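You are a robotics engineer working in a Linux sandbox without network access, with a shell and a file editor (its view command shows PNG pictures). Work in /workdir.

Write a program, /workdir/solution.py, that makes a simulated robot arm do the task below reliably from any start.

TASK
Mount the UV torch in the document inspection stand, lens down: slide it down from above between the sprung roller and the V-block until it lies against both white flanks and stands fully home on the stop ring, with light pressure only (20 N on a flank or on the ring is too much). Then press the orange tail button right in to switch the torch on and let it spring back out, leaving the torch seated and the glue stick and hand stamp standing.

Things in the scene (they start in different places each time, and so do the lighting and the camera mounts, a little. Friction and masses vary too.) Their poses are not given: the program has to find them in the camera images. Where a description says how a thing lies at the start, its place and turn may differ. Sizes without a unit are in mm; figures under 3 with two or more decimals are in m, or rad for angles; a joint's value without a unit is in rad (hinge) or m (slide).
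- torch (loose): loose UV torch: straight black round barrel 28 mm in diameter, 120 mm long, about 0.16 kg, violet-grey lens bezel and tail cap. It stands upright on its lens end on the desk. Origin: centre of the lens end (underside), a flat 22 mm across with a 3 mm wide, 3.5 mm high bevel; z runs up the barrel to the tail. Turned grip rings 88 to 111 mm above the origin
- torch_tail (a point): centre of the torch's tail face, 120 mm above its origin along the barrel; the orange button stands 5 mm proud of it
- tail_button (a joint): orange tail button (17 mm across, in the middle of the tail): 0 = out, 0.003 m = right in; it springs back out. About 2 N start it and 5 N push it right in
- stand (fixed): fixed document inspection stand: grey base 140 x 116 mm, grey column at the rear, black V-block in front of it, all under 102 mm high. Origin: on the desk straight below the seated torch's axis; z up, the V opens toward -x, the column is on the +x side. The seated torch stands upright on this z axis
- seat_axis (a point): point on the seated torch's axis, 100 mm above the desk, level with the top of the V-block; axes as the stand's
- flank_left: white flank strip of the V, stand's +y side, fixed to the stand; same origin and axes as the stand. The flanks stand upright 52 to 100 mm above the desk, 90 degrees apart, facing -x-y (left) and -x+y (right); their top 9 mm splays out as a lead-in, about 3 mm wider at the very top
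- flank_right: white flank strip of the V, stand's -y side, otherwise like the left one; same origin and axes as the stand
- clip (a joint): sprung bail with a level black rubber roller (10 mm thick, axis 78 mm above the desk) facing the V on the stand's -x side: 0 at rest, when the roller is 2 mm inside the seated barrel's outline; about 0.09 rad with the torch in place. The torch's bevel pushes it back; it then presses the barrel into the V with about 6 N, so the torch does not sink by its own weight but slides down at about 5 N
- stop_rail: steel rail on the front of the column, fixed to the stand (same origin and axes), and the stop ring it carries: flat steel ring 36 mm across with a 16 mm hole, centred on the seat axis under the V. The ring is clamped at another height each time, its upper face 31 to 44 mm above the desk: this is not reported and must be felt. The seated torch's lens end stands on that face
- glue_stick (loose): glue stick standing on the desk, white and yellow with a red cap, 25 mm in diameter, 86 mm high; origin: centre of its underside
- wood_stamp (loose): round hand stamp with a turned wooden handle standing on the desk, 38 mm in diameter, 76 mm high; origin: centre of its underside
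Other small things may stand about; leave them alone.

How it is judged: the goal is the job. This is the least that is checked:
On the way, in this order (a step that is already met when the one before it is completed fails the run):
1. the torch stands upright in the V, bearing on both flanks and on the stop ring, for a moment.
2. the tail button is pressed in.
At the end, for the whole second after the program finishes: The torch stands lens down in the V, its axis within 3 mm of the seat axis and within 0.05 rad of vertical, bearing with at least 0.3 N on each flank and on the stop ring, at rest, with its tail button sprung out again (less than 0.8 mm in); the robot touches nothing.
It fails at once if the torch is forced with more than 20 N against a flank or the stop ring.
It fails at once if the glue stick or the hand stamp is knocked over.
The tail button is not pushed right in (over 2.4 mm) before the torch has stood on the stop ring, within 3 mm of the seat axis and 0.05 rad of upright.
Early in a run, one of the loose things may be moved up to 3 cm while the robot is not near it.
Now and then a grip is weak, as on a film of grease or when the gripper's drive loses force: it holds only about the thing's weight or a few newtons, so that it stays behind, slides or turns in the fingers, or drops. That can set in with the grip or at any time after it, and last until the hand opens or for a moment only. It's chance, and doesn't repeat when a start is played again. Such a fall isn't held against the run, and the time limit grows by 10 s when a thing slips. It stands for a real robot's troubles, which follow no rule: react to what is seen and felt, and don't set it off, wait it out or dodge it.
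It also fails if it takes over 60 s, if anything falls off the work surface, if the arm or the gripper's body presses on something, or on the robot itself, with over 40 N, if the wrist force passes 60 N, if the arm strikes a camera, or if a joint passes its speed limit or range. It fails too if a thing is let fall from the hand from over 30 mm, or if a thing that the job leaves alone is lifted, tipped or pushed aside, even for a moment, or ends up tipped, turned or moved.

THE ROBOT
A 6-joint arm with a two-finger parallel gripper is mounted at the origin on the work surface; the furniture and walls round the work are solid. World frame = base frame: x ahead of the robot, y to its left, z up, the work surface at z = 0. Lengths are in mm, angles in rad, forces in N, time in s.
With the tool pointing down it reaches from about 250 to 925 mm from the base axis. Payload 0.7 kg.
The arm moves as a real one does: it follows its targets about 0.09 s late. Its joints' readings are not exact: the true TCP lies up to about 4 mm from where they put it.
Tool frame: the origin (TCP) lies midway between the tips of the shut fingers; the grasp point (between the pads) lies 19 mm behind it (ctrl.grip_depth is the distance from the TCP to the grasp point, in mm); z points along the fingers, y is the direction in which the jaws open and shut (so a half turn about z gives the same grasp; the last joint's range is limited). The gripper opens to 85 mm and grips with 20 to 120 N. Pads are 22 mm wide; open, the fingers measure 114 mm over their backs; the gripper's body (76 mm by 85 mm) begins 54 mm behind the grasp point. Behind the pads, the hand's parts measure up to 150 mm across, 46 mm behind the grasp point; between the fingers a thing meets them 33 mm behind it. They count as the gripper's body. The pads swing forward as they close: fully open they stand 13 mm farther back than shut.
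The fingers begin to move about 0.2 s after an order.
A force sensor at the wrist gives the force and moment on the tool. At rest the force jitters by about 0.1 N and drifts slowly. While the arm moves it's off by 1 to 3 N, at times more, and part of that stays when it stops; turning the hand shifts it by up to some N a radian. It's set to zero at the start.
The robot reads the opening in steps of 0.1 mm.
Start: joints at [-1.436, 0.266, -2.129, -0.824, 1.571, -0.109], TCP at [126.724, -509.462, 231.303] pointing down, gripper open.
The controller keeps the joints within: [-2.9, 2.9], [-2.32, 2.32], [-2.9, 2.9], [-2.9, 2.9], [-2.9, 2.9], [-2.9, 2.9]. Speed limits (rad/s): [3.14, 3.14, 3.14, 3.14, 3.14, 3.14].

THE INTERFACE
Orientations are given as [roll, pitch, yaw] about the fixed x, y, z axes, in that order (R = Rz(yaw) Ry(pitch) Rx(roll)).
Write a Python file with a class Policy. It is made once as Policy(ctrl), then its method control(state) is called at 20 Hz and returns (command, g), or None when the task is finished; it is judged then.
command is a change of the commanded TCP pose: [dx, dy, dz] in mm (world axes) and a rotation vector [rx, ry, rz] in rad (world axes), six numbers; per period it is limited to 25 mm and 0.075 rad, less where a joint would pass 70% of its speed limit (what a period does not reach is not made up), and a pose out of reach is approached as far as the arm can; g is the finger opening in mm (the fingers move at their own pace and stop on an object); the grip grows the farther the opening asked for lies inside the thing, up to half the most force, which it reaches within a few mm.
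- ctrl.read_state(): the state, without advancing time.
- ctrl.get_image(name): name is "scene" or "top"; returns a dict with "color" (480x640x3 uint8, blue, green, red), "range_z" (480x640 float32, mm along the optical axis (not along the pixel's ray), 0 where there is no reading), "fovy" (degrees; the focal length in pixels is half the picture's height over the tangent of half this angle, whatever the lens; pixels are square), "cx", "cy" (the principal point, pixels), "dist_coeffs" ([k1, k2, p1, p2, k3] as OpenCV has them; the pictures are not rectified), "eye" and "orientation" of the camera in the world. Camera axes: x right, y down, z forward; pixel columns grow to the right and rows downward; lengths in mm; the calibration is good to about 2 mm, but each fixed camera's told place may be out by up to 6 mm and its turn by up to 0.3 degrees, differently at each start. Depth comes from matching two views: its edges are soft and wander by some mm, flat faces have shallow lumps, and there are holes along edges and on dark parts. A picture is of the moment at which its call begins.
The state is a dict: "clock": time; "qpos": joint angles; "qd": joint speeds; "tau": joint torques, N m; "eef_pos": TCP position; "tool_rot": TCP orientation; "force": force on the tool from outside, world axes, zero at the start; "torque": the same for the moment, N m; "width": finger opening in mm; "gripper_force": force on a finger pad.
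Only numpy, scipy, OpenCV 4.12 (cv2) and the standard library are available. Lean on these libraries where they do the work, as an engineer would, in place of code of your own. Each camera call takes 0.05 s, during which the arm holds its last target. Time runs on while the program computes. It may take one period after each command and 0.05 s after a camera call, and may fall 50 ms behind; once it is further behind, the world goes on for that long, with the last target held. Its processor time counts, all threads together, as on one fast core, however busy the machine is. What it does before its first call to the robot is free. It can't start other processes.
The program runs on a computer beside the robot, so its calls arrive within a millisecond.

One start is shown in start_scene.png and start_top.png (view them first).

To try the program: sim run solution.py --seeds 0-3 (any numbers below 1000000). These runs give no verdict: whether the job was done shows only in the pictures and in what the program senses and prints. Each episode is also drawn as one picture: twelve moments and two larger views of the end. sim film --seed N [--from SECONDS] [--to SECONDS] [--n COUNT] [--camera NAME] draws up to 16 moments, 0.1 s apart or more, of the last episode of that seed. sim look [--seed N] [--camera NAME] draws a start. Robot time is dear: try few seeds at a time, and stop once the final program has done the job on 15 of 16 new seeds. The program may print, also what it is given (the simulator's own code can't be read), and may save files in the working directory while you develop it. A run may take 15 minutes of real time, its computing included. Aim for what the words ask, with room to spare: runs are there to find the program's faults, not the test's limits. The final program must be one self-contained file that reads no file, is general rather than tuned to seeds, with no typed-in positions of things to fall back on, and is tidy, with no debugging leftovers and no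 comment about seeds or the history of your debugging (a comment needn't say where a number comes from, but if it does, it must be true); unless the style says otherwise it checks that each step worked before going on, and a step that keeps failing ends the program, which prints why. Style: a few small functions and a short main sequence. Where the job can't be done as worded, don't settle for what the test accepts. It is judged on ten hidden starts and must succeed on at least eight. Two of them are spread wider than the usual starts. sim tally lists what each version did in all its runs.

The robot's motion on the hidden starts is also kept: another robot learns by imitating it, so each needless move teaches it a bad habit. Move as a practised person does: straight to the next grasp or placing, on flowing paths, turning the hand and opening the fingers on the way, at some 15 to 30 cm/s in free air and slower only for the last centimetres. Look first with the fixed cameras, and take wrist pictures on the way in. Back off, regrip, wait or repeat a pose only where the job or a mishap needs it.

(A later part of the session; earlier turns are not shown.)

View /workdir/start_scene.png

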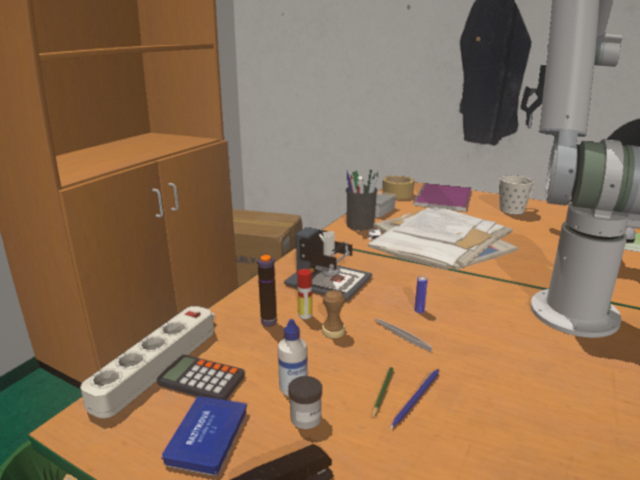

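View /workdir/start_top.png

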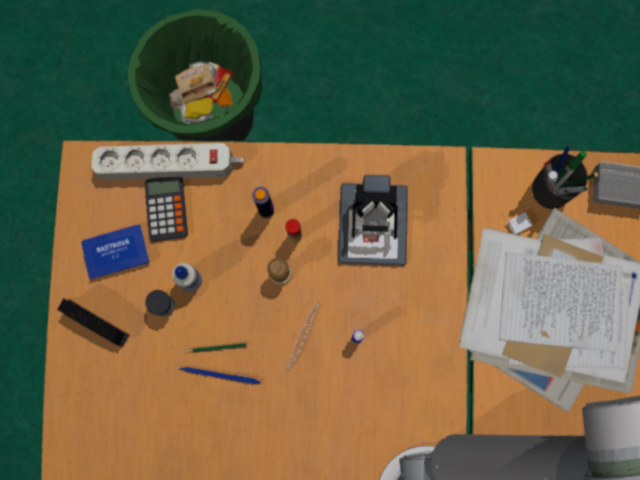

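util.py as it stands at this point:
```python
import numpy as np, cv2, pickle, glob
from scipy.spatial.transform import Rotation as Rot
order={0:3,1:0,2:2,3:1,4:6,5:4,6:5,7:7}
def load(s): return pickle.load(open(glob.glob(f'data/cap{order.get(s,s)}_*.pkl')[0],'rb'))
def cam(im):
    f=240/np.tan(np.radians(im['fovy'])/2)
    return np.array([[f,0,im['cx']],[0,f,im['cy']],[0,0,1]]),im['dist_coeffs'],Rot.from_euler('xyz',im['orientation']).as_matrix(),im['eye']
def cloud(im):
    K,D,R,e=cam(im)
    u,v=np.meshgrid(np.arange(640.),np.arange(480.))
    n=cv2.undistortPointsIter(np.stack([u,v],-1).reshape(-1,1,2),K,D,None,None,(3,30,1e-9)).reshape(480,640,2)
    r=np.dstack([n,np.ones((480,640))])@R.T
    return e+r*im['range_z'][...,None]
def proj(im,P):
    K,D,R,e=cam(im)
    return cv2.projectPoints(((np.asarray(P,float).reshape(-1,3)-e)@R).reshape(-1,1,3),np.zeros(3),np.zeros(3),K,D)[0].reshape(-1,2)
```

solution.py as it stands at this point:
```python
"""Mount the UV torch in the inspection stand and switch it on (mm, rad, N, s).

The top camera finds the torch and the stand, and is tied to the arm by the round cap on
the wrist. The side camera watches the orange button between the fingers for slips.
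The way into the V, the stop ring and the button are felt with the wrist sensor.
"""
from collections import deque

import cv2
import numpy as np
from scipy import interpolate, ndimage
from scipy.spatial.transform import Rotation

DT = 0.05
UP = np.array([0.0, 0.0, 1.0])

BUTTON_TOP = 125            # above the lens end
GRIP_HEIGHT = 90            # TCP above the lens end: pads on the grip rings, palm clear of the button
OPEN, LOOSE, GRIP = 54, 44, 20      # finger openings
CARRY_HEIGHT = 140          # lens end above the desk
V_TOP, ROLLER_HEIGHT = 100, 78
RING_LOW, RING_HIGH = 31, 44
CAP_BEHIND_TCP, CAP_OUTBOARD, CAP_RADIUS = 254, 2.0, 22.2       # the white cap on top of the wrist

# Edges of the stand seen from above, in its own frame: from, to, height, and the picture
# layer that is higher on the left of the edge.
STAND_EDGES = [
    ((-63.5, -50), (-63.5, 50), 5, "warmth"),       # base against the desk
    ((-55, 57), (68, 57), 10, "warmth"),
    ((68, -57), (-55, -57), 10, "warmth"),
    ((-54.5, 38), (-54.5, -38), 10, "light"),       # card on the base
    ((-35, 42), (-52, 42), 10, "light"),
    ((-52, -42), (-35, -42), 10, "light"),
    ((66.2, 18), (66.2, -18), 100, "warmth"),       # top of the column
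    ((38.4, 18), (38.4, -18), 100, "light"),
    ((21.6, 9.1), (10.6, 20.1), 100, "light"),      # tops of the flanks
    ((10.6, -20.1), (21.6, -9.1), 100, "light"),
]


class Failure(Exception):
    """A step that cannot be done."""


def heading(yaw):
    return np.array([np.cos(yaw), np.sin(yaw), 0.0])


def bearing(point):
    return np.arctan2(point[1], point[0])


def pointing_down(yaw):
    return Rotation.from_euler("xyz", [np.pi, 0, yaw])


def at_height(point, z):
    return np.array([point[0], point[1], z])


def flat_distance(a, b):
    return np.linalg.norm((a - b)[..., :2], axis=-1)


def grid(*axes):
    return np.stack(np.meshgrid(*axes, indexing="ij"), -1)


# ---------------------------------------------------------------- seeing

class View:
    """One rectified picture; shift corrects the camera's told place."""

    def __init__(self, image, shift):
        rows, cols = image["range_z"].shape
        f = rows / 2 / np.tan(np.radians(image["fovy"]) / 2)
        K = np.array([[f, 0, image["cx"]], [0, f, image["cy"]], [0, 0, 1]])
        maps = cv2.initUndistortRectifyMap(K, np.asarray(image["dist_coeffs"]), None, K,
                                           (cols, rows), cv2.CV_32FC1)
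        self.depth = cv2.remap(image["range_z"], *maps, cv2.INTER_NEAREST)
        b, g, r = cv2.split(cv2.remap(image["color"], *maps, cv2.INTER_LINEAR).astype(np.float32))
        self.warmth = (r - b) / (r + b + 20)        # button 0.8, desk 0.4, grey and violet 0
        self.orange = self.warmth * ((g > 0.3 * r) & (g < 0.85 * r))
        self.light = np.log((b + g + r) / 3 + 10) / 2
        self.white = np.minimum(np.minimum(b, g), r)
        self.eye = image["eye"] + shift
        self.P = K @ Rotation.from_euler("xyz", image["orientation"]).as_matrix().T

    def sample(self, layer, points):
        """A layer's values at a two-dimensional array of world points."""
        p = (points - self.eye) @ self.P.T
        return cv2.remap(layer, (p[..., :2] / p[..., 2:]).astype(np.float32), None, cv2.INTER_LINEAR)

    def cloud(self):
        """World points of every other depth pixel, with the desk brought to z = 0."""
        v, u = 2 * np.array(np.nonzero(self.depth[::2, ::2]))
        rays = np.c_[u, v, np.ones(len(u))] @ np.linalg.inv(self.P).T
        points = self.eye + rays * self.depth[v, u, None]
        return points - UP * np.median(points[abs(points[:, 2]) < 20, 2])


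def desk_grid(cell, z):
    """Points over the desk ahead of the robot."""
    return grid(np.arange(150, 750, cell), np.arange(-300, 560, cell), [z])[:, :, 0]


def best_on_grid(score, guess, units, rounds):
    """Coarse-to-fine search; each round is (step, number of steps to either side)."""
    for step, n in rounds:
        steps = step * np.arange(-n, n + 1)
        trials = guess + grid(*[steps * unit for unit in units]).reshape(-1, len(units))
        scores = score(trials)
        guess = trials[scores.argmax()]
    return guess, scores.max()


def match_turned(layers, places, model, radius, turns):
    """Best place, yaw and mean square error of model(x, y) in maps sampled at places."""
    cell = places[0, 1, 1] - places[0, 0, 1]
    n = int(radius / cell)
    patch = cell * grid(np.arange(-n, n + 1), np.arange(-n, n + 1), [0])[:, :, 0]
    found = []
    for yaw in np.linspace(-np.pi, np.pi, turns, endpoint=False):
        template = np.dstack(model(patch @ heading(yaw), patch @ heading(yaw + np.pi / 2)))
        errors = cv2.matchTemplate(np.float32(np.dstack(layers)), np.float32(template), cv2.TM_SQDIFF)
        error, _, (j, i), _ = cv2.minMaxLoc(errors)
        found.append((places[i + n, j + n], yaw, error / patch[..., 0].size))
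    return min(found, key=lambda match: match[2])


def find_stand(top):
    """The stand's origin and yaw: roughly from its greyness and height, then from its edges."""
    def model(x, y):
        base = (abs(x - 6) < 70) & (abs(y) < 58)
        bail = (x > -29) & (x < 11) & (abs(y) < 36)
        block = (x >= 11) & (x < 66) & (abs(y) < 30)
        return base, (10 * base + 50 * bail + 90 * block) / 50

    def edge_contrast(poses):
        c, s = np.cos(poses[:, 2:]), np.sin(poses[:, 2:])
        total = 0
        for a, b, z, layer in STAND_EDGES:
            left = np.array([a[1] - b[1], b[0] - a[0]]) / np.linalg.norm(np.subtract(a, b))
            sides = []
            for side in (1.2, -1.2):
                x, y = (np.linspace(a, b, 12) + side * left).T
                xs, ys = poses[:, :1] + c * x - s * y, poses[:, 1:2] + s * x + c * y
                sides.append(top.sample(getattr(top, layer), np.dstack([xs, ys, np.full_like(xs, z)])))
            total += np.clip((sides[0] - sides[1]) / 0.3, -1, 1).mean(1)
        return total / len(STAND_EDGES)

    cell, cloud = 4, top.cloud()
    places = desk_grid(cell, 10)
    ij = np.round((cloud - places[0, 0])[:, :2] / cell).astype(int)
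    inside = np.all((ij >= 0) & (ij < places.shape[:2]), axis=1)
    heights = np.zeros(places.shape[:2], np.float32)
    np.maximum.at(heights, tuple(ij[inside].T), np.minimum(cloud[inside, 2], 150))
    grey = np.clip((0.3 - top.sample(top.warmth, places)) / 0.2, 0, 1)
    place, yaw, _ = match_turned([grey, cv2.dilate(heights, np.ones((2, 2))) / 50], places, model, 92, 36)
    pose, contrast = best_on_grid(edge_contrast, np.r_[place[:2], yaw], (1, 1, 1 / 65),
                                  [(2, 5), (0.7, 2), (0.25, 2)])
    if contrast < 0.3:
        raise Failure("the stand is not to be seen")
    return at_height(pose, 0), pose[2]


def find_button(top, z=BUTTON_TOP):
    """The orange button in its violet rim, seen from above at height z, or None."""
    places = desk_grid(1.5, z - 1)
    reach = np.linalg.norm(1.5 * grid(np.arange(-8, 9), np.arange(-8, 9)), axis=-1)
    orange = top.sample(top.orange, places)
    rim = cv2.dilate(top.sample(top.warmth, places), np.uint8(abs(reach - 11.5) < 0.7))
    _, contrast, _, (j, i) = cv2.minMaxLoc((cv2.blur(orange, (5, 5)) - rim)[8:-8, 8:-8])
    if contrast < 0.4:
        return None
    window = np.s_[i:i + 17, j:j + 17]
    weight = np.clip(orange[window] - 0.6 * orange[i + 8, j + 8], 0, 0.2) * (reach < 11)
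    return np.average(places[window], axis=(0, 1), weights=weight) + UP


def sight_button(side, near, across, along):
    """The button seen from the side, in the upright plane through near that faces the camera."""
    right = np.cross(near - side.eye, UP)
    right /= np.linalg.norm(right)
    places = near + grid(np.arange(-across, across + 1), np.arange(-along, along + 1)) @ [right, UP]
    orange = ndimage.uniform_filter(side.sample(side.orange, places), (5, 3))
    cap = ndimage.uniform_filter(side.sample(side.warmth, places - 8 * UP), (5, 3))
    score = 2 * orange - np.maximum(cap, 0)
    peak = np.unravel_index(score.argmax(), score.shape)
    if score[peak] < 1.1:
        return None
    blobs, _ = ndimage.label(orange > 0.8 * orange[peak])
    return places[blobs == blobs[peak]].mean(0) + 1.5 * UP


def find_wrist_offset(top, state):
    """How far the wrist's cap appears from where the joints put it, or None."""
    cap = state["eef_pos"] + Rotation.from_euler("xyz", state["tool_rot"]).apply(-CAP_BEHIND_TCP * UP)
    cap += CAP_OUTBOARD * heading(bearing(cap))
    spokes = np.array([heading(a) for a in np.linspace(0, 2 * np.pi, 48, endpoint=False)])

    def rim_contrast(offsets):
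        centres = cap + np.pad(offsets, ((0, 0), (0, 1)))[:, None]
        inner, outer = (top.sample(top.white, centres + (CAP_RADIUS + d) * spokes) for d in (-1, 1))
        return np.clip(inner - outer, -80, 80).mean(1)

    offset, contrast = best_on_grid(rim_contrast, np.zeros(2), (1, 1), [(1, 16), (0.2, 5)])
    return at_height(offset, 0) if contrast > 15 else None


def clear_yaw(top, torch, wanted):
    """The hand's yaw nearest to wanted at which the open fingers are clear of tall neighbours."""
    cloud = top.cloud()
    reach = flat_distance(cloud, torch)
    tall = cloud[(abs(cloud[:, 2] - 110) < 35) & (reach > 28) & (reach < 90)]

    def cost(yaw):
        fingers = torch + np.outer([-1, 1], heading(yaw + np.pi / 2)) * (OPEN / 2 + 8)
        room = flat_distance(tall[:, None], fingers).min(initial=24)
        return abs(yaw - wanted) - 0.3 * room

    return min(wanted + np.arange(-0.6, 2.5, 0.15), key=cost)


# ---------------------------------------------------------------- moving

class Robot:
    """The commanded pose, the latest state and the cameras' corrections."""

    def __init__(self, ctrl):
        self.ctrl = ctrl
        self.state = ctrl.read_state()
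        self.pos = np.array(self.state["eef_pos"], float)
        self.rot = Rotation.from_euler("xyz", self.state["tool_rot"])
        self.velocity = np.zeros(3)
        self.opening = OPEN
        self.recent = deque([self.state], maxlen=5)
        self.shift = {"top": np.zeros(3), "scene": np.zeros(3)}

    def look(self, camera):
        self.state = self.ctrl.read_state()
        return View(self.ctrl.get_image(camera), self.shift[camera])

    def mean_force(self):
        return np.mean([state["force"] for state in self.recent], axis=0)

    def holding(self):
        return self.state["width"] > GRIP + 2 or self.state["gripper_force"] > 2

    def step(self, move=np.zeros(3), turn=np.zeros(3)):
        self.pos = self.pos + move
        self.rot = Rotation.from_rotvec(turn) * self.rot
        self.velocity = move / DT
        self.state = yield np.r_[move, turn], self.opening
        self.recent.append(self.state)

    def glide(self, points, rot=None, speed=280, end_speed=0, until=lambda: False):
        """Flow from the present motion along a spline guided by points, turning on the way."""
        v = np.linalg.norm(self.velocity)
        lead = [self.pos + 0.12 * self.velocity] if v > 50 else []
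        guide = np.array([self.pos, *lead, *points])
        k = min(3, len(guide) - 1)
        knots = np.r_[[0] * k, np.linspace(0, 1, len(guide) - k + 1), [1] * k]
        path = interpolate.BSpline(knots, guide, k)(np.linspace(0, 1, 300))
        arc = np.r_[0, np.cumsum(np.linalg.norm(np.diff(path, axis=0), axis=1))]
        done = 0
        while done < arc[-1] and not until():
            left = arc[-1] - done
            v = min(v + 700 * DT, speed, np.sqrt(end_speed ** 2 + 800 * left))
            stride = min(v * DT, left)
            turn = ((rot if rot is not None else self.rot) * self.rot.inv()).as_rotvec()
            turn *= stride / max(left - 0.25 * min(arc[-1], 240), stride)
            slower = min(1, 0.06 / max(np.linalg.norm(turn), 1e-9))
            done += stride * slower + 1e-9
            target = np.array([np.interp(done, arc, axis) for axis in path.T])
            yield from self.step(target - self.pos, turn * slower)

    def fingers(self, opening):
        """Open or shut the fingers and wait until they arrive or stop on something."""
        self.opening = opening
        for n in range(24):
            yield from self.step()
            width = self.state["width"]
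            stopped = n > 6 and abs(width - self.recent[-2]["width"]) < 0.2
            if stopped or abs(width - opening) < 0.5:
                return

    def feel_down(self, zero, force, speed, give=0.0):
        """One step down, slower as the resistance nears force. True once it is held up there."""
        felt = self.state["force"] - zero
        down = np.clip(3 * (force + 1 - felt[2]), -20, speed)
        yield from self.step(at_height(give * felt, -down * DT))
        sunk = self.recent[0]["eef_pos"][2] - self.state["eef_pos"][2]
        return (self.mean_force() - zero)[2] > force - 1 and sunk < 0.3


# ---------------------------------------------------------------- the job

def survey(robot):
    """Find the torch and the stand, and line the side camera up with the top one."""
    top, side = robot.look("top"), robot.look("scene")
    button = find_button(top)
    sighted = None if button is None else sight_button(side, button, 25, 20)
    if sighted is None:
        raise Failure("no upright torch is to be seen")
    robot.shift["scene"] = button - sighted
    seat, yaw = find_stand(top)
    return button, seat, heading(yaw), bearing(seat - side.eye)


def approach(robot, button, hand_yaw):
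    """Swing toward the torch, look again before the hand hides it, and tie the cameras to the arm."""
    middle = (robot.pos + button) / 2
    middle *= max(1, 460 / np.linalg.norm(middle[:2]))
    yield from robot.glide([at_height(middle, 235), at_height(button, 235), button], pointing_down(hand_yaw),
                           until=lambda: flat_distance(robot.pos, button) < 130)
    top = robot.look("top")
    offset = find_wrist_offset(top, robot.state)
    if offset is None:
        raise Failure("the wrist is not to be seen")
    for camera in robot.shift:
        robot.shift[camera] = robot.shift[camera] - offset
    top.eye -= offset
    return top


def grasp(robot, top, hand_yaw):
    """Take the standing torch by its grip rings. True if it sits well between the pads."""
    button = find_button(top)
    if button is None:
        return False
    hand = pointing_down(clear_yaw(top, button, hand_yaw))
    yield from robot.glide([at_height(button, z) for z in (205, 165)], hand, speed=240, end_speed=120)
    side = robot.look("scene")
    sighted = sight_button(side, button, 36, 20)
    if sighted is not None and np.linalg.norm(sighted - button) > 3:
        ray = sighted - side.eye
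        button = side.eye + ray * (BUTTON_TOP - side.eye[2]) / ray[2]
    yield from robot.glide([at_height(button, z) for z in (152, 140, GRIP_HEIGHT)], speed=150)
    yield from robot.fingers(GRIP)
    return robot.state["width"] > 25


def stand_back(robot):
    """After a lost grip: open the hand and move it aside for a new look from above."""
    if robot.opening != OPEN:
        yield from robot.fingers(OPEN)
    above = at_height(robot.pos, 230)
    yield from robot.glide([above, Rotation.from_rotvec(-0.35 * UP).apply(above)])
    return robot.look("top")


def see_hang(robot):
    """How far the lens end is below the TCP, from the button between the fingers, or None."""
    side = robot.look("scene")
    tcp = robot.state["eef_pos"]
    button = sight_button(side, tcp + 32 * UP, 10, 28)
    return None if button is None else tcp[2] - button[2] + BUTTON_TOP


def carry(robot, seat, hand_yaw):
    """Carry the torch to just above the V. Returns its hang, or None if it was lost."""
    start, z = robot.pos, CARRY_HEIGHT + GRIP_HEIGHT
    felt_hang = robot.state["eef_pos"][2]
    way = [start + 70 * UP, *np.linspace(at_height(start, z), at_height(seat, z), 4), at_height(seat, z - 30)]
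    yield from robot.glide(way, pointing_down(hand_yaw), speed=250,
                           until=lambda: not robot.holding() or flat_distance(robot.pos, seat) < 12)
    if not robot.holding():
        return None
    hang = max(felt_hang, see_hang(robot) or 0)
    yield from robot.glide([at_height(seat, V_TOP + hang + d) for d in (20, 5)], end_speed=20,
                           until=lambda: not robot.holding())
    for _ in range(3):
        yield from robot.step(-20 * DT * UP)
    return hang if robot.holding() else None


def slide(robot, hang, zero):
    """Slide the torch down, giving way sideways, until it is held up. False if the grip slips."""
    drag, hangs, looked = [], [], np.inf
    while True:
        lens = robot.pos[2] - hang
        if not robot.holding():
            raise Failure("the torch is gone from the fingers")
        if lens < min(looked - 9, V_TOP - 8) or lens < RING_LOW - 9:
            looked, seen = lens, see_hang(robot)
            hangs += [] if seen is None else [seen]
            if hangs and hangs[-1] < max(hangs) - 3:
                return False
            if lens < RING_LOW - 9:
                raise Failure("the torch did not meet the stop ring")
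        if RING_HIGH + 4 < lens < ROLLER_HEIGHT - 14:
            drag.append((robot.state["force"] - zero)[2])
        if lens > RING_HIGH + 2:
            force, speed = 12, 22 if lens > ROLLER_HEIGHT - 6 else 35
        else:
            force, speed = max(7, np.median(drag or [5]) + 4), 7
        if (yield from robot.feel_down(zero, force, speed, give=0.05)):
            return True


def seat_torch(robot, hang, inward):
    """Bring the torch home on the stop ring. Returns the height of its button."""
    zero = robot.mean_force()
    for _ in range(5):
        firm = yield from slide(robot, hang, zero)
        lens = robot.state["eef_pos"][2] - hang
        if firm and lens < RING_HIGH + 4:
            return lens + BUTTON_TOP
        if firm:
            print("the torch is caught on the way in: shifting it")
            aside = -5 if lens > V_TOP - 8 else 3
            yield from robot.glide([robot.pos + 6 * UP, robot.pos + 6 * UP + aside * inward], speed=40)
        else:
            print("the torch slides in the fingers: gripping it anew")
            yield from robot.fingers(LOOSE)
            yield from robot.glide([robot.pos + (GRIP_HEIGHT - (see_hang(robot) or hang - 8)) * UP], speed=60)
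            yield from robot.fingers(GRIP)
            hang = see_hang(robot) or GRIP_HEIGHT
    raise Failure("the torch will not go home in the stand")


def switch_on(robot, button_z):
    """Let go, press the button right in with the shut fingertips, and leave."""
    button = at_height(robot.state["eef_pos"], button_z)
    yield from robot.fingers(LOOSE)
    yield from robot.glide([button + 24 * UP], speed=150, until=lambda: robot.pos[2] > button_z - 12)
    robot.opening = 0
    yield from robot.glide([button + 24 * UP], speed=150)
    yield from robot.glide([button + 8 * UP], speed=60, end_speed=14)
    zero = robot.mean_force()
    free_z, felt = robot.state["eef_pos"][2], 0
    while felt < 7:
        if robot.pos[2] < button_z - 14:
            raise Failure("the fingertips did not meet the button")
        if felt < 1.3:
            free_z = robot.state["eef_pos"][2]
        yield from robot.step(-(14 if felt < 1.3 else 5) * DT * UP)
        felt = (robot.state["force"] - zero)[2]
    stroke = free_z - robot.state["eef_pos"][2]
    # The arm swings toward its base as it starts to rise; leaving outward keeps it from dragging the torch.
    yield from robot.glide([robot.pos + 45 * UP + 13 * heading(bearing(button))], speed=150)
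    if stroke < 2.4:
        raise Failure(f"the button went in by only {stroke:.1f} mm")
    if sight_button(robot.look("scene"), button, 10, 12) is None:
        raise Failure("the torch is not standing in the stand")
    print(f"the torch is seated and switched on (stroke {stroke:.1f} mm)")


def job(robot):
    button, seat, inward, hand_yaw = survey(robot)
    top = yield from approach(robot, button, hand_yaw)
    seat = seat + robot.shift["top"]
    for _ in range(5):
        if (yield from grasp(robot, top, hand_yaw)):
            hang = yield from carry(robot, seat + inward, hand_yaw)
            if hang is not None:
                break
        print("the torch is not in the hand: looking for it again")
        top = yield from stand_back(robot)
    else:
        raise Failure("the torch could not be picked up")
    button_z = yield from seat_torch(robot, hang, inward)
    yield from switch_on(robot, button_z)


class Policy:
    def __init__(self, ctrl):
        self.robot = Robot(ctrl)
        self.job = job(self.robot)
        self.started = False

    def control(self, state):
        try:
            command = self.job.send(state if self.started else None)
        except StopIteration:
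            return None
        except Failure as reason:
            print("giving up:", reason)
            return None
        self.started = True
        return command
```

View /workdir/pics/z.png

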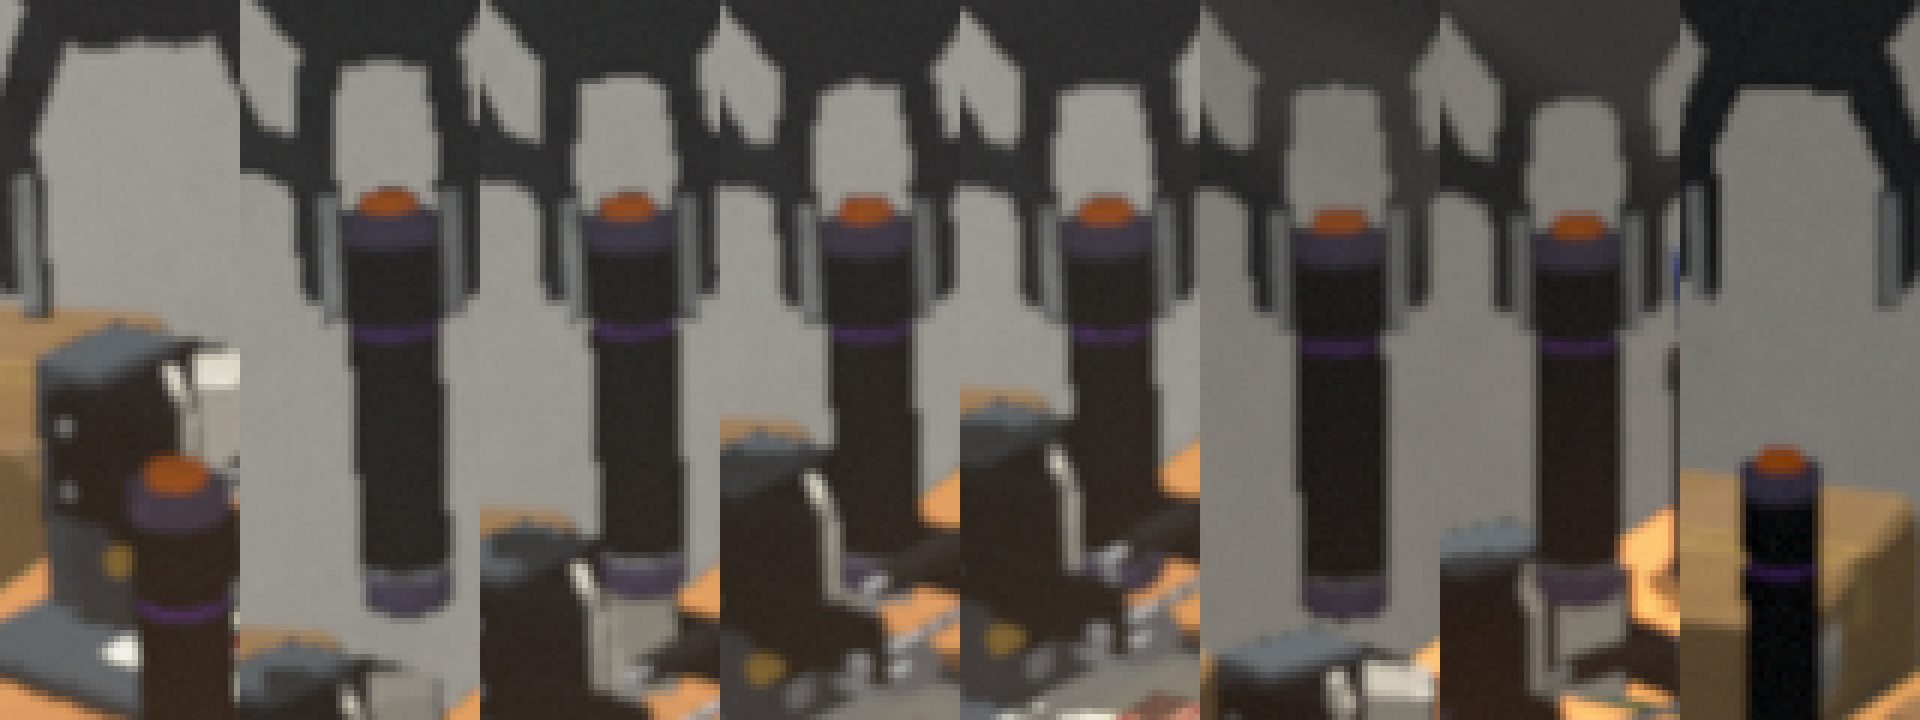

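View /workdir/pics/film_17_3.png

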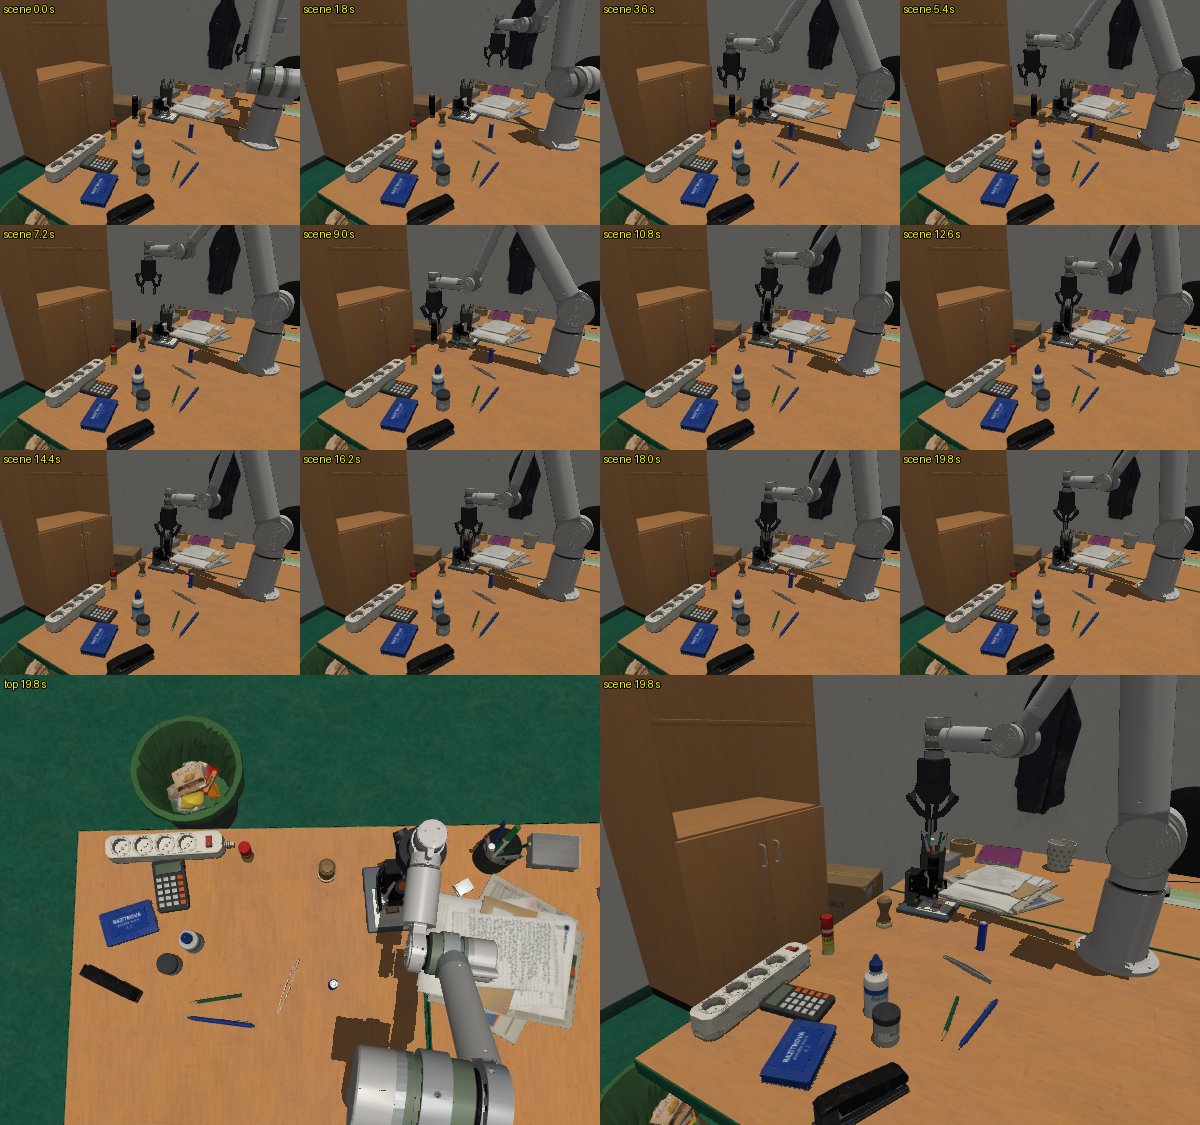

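```bash
cd /workdir; python3 - <<'E'
s=open('solution.py').read()
s=s.replace('''        self.light =''','''        self.redness = (r - g) / (r + g + 20)
        self.violet = (b - g) / (b + g + 20)
        self.light =''')
a=s.index('    orange = ndimage.uniform_filter'); b=s.index('    blobs, _ =')
s=s[:a]+'''    orange = ndimage.uniform_filter(side.sample(side.orange + side.redness * (side.orange > 0), places), (5, 3))
    cap = ndimage.uniform_filter(side.sample(side.violet, places - 10 * UP), (9, 3))
    score = orange + 2 * np.minimum(cap, 0.1)
    peak = np.unravel_index(score.argmax(), score.shape)
    SC.append(score[peak])
    if score[peak] < 0.8:
        return None
'''+s[b:]
open('tmp_sol.py','w').write(s+'\nSC=[]\n')
open('solution.py','w').write(s.replace("    SC.append(score[peak])\n",""))
E
cat > t2.py <<'E'
from util import load; from tmp_sol import *; import glob,pickle
np.set_printoptions(suppress=True,precision=2,linewidth=170)
for s in range(8):
    d=load(s); b=find_button(View(d['top'][0],0)); side=View(d['scene'][0],0); SC.clear(); r=sight_button(side,b,25,20); st=find_stand(View(d['top'][0],0))[0]
    sight_button(side,st+185*UP,25,35)
    for dx,dz in ((70,0),(-70,0),(0,-50),(0,50)): sight_button(side,b+[dx,0,dz],36,20)
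    print(s,r-b,np.array(SC))
for f in glob.glob('data/r_*.pkl'):
    log,pics,info=pickle.load(open(f,'rb')); SC.clear(); sh=info['find_button'][0]-info['sight_button'][0]-info['find_wrist_offset'][0]; h=[]
    for _,n,st,im in pics[3:]:
        if n=='scene':
            r=sight_button(View(im,sh),st['eef_pos']+0*UP,12,65); h.append(np.nan if r is None else st['eef_pos'][2]-r[2]+125)
    print(f,np.array(SC),np.array(h).round(1))
E
python3 t2.py
```

```text
0 [-7.36 -4.48 -1.46] [ 1.25 -0.04  0.11  0.57  0.56  0.39]
1 [2.82 1.55 0.26] [ 1.45 -0.1   0.51  0.56  0.8   0.56]
2 [-2.94 -2.41 -9.67] [1.45 0.75 0.15 0.3  0.54 0.16]
3 [ 3.95  2.47 -0.95] [ 1.41  0.54  0.08  0.1   0.45 -0.04]
4 [5.   3.21 3.06] [1.37 0.49 0.17 0.55 0.62 0.12]
5 [5.84 4.05 2.16] [1.4  0.65 0.29 0.21 0.63 0.06]
6 [4.47 2.33 1.7 ] [ 1.29 -0.02  0.63  0.42  0.76  0.54]
7 [-3.06 -2.42 -4.44] [ 1.33 -0.05  0.14  0.92  0.68  0.15]
data/r_443_235.pkl [1.   0.97 0.97 0.95 0.97 0.98 0.98 1.   1.1 ] [169.7  93.   93.5  93.5  93.5  93.4  93.5  93.4 160.4]
data/r_563_77.pkl [1.26 1.28 1.25 1.19 1.2  1.24 1.23 1.24 1.27 1.26 1.29] [176.9 178.2  90.7  91.2  91.   90.9  91.3  91.3  91.   90.6 160.9]
data/r_499_293.pkl [1.13 0.96 1.04 1.08 1.07 1.08 1.08 1.08 1.09 1.11] [179.2  93.2  93.6  93.6  93.5  94.   93.6  93.7  93.7 161.6]
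data/r_383_327.pkl [1.37 1.33 1.35 1.39 1.36 1.36 1.36 1.36 1.35 1.39 1.41] [ 96.4  96.5  96.5  95.9  94.7  94.7  94.8  94.7  94.4  94.6 163.8]
data/r_367_338.pkl [1.23 1.14 1.14 1.18 1.15 1.16 1.16 1.18 1.17] [175.1  92.7  92.6  92.5  92.7  92.9  92.8  92.9 160.6]
data/r_519_294.pkl [1.36 1.29 1.37 1.35 1.36 1.4  1.39 1.37 1.42 1.44] [ 92.4  93.   92.6  92.9  92.6  92.6  92.6  92.6  92.3 161.5]
```

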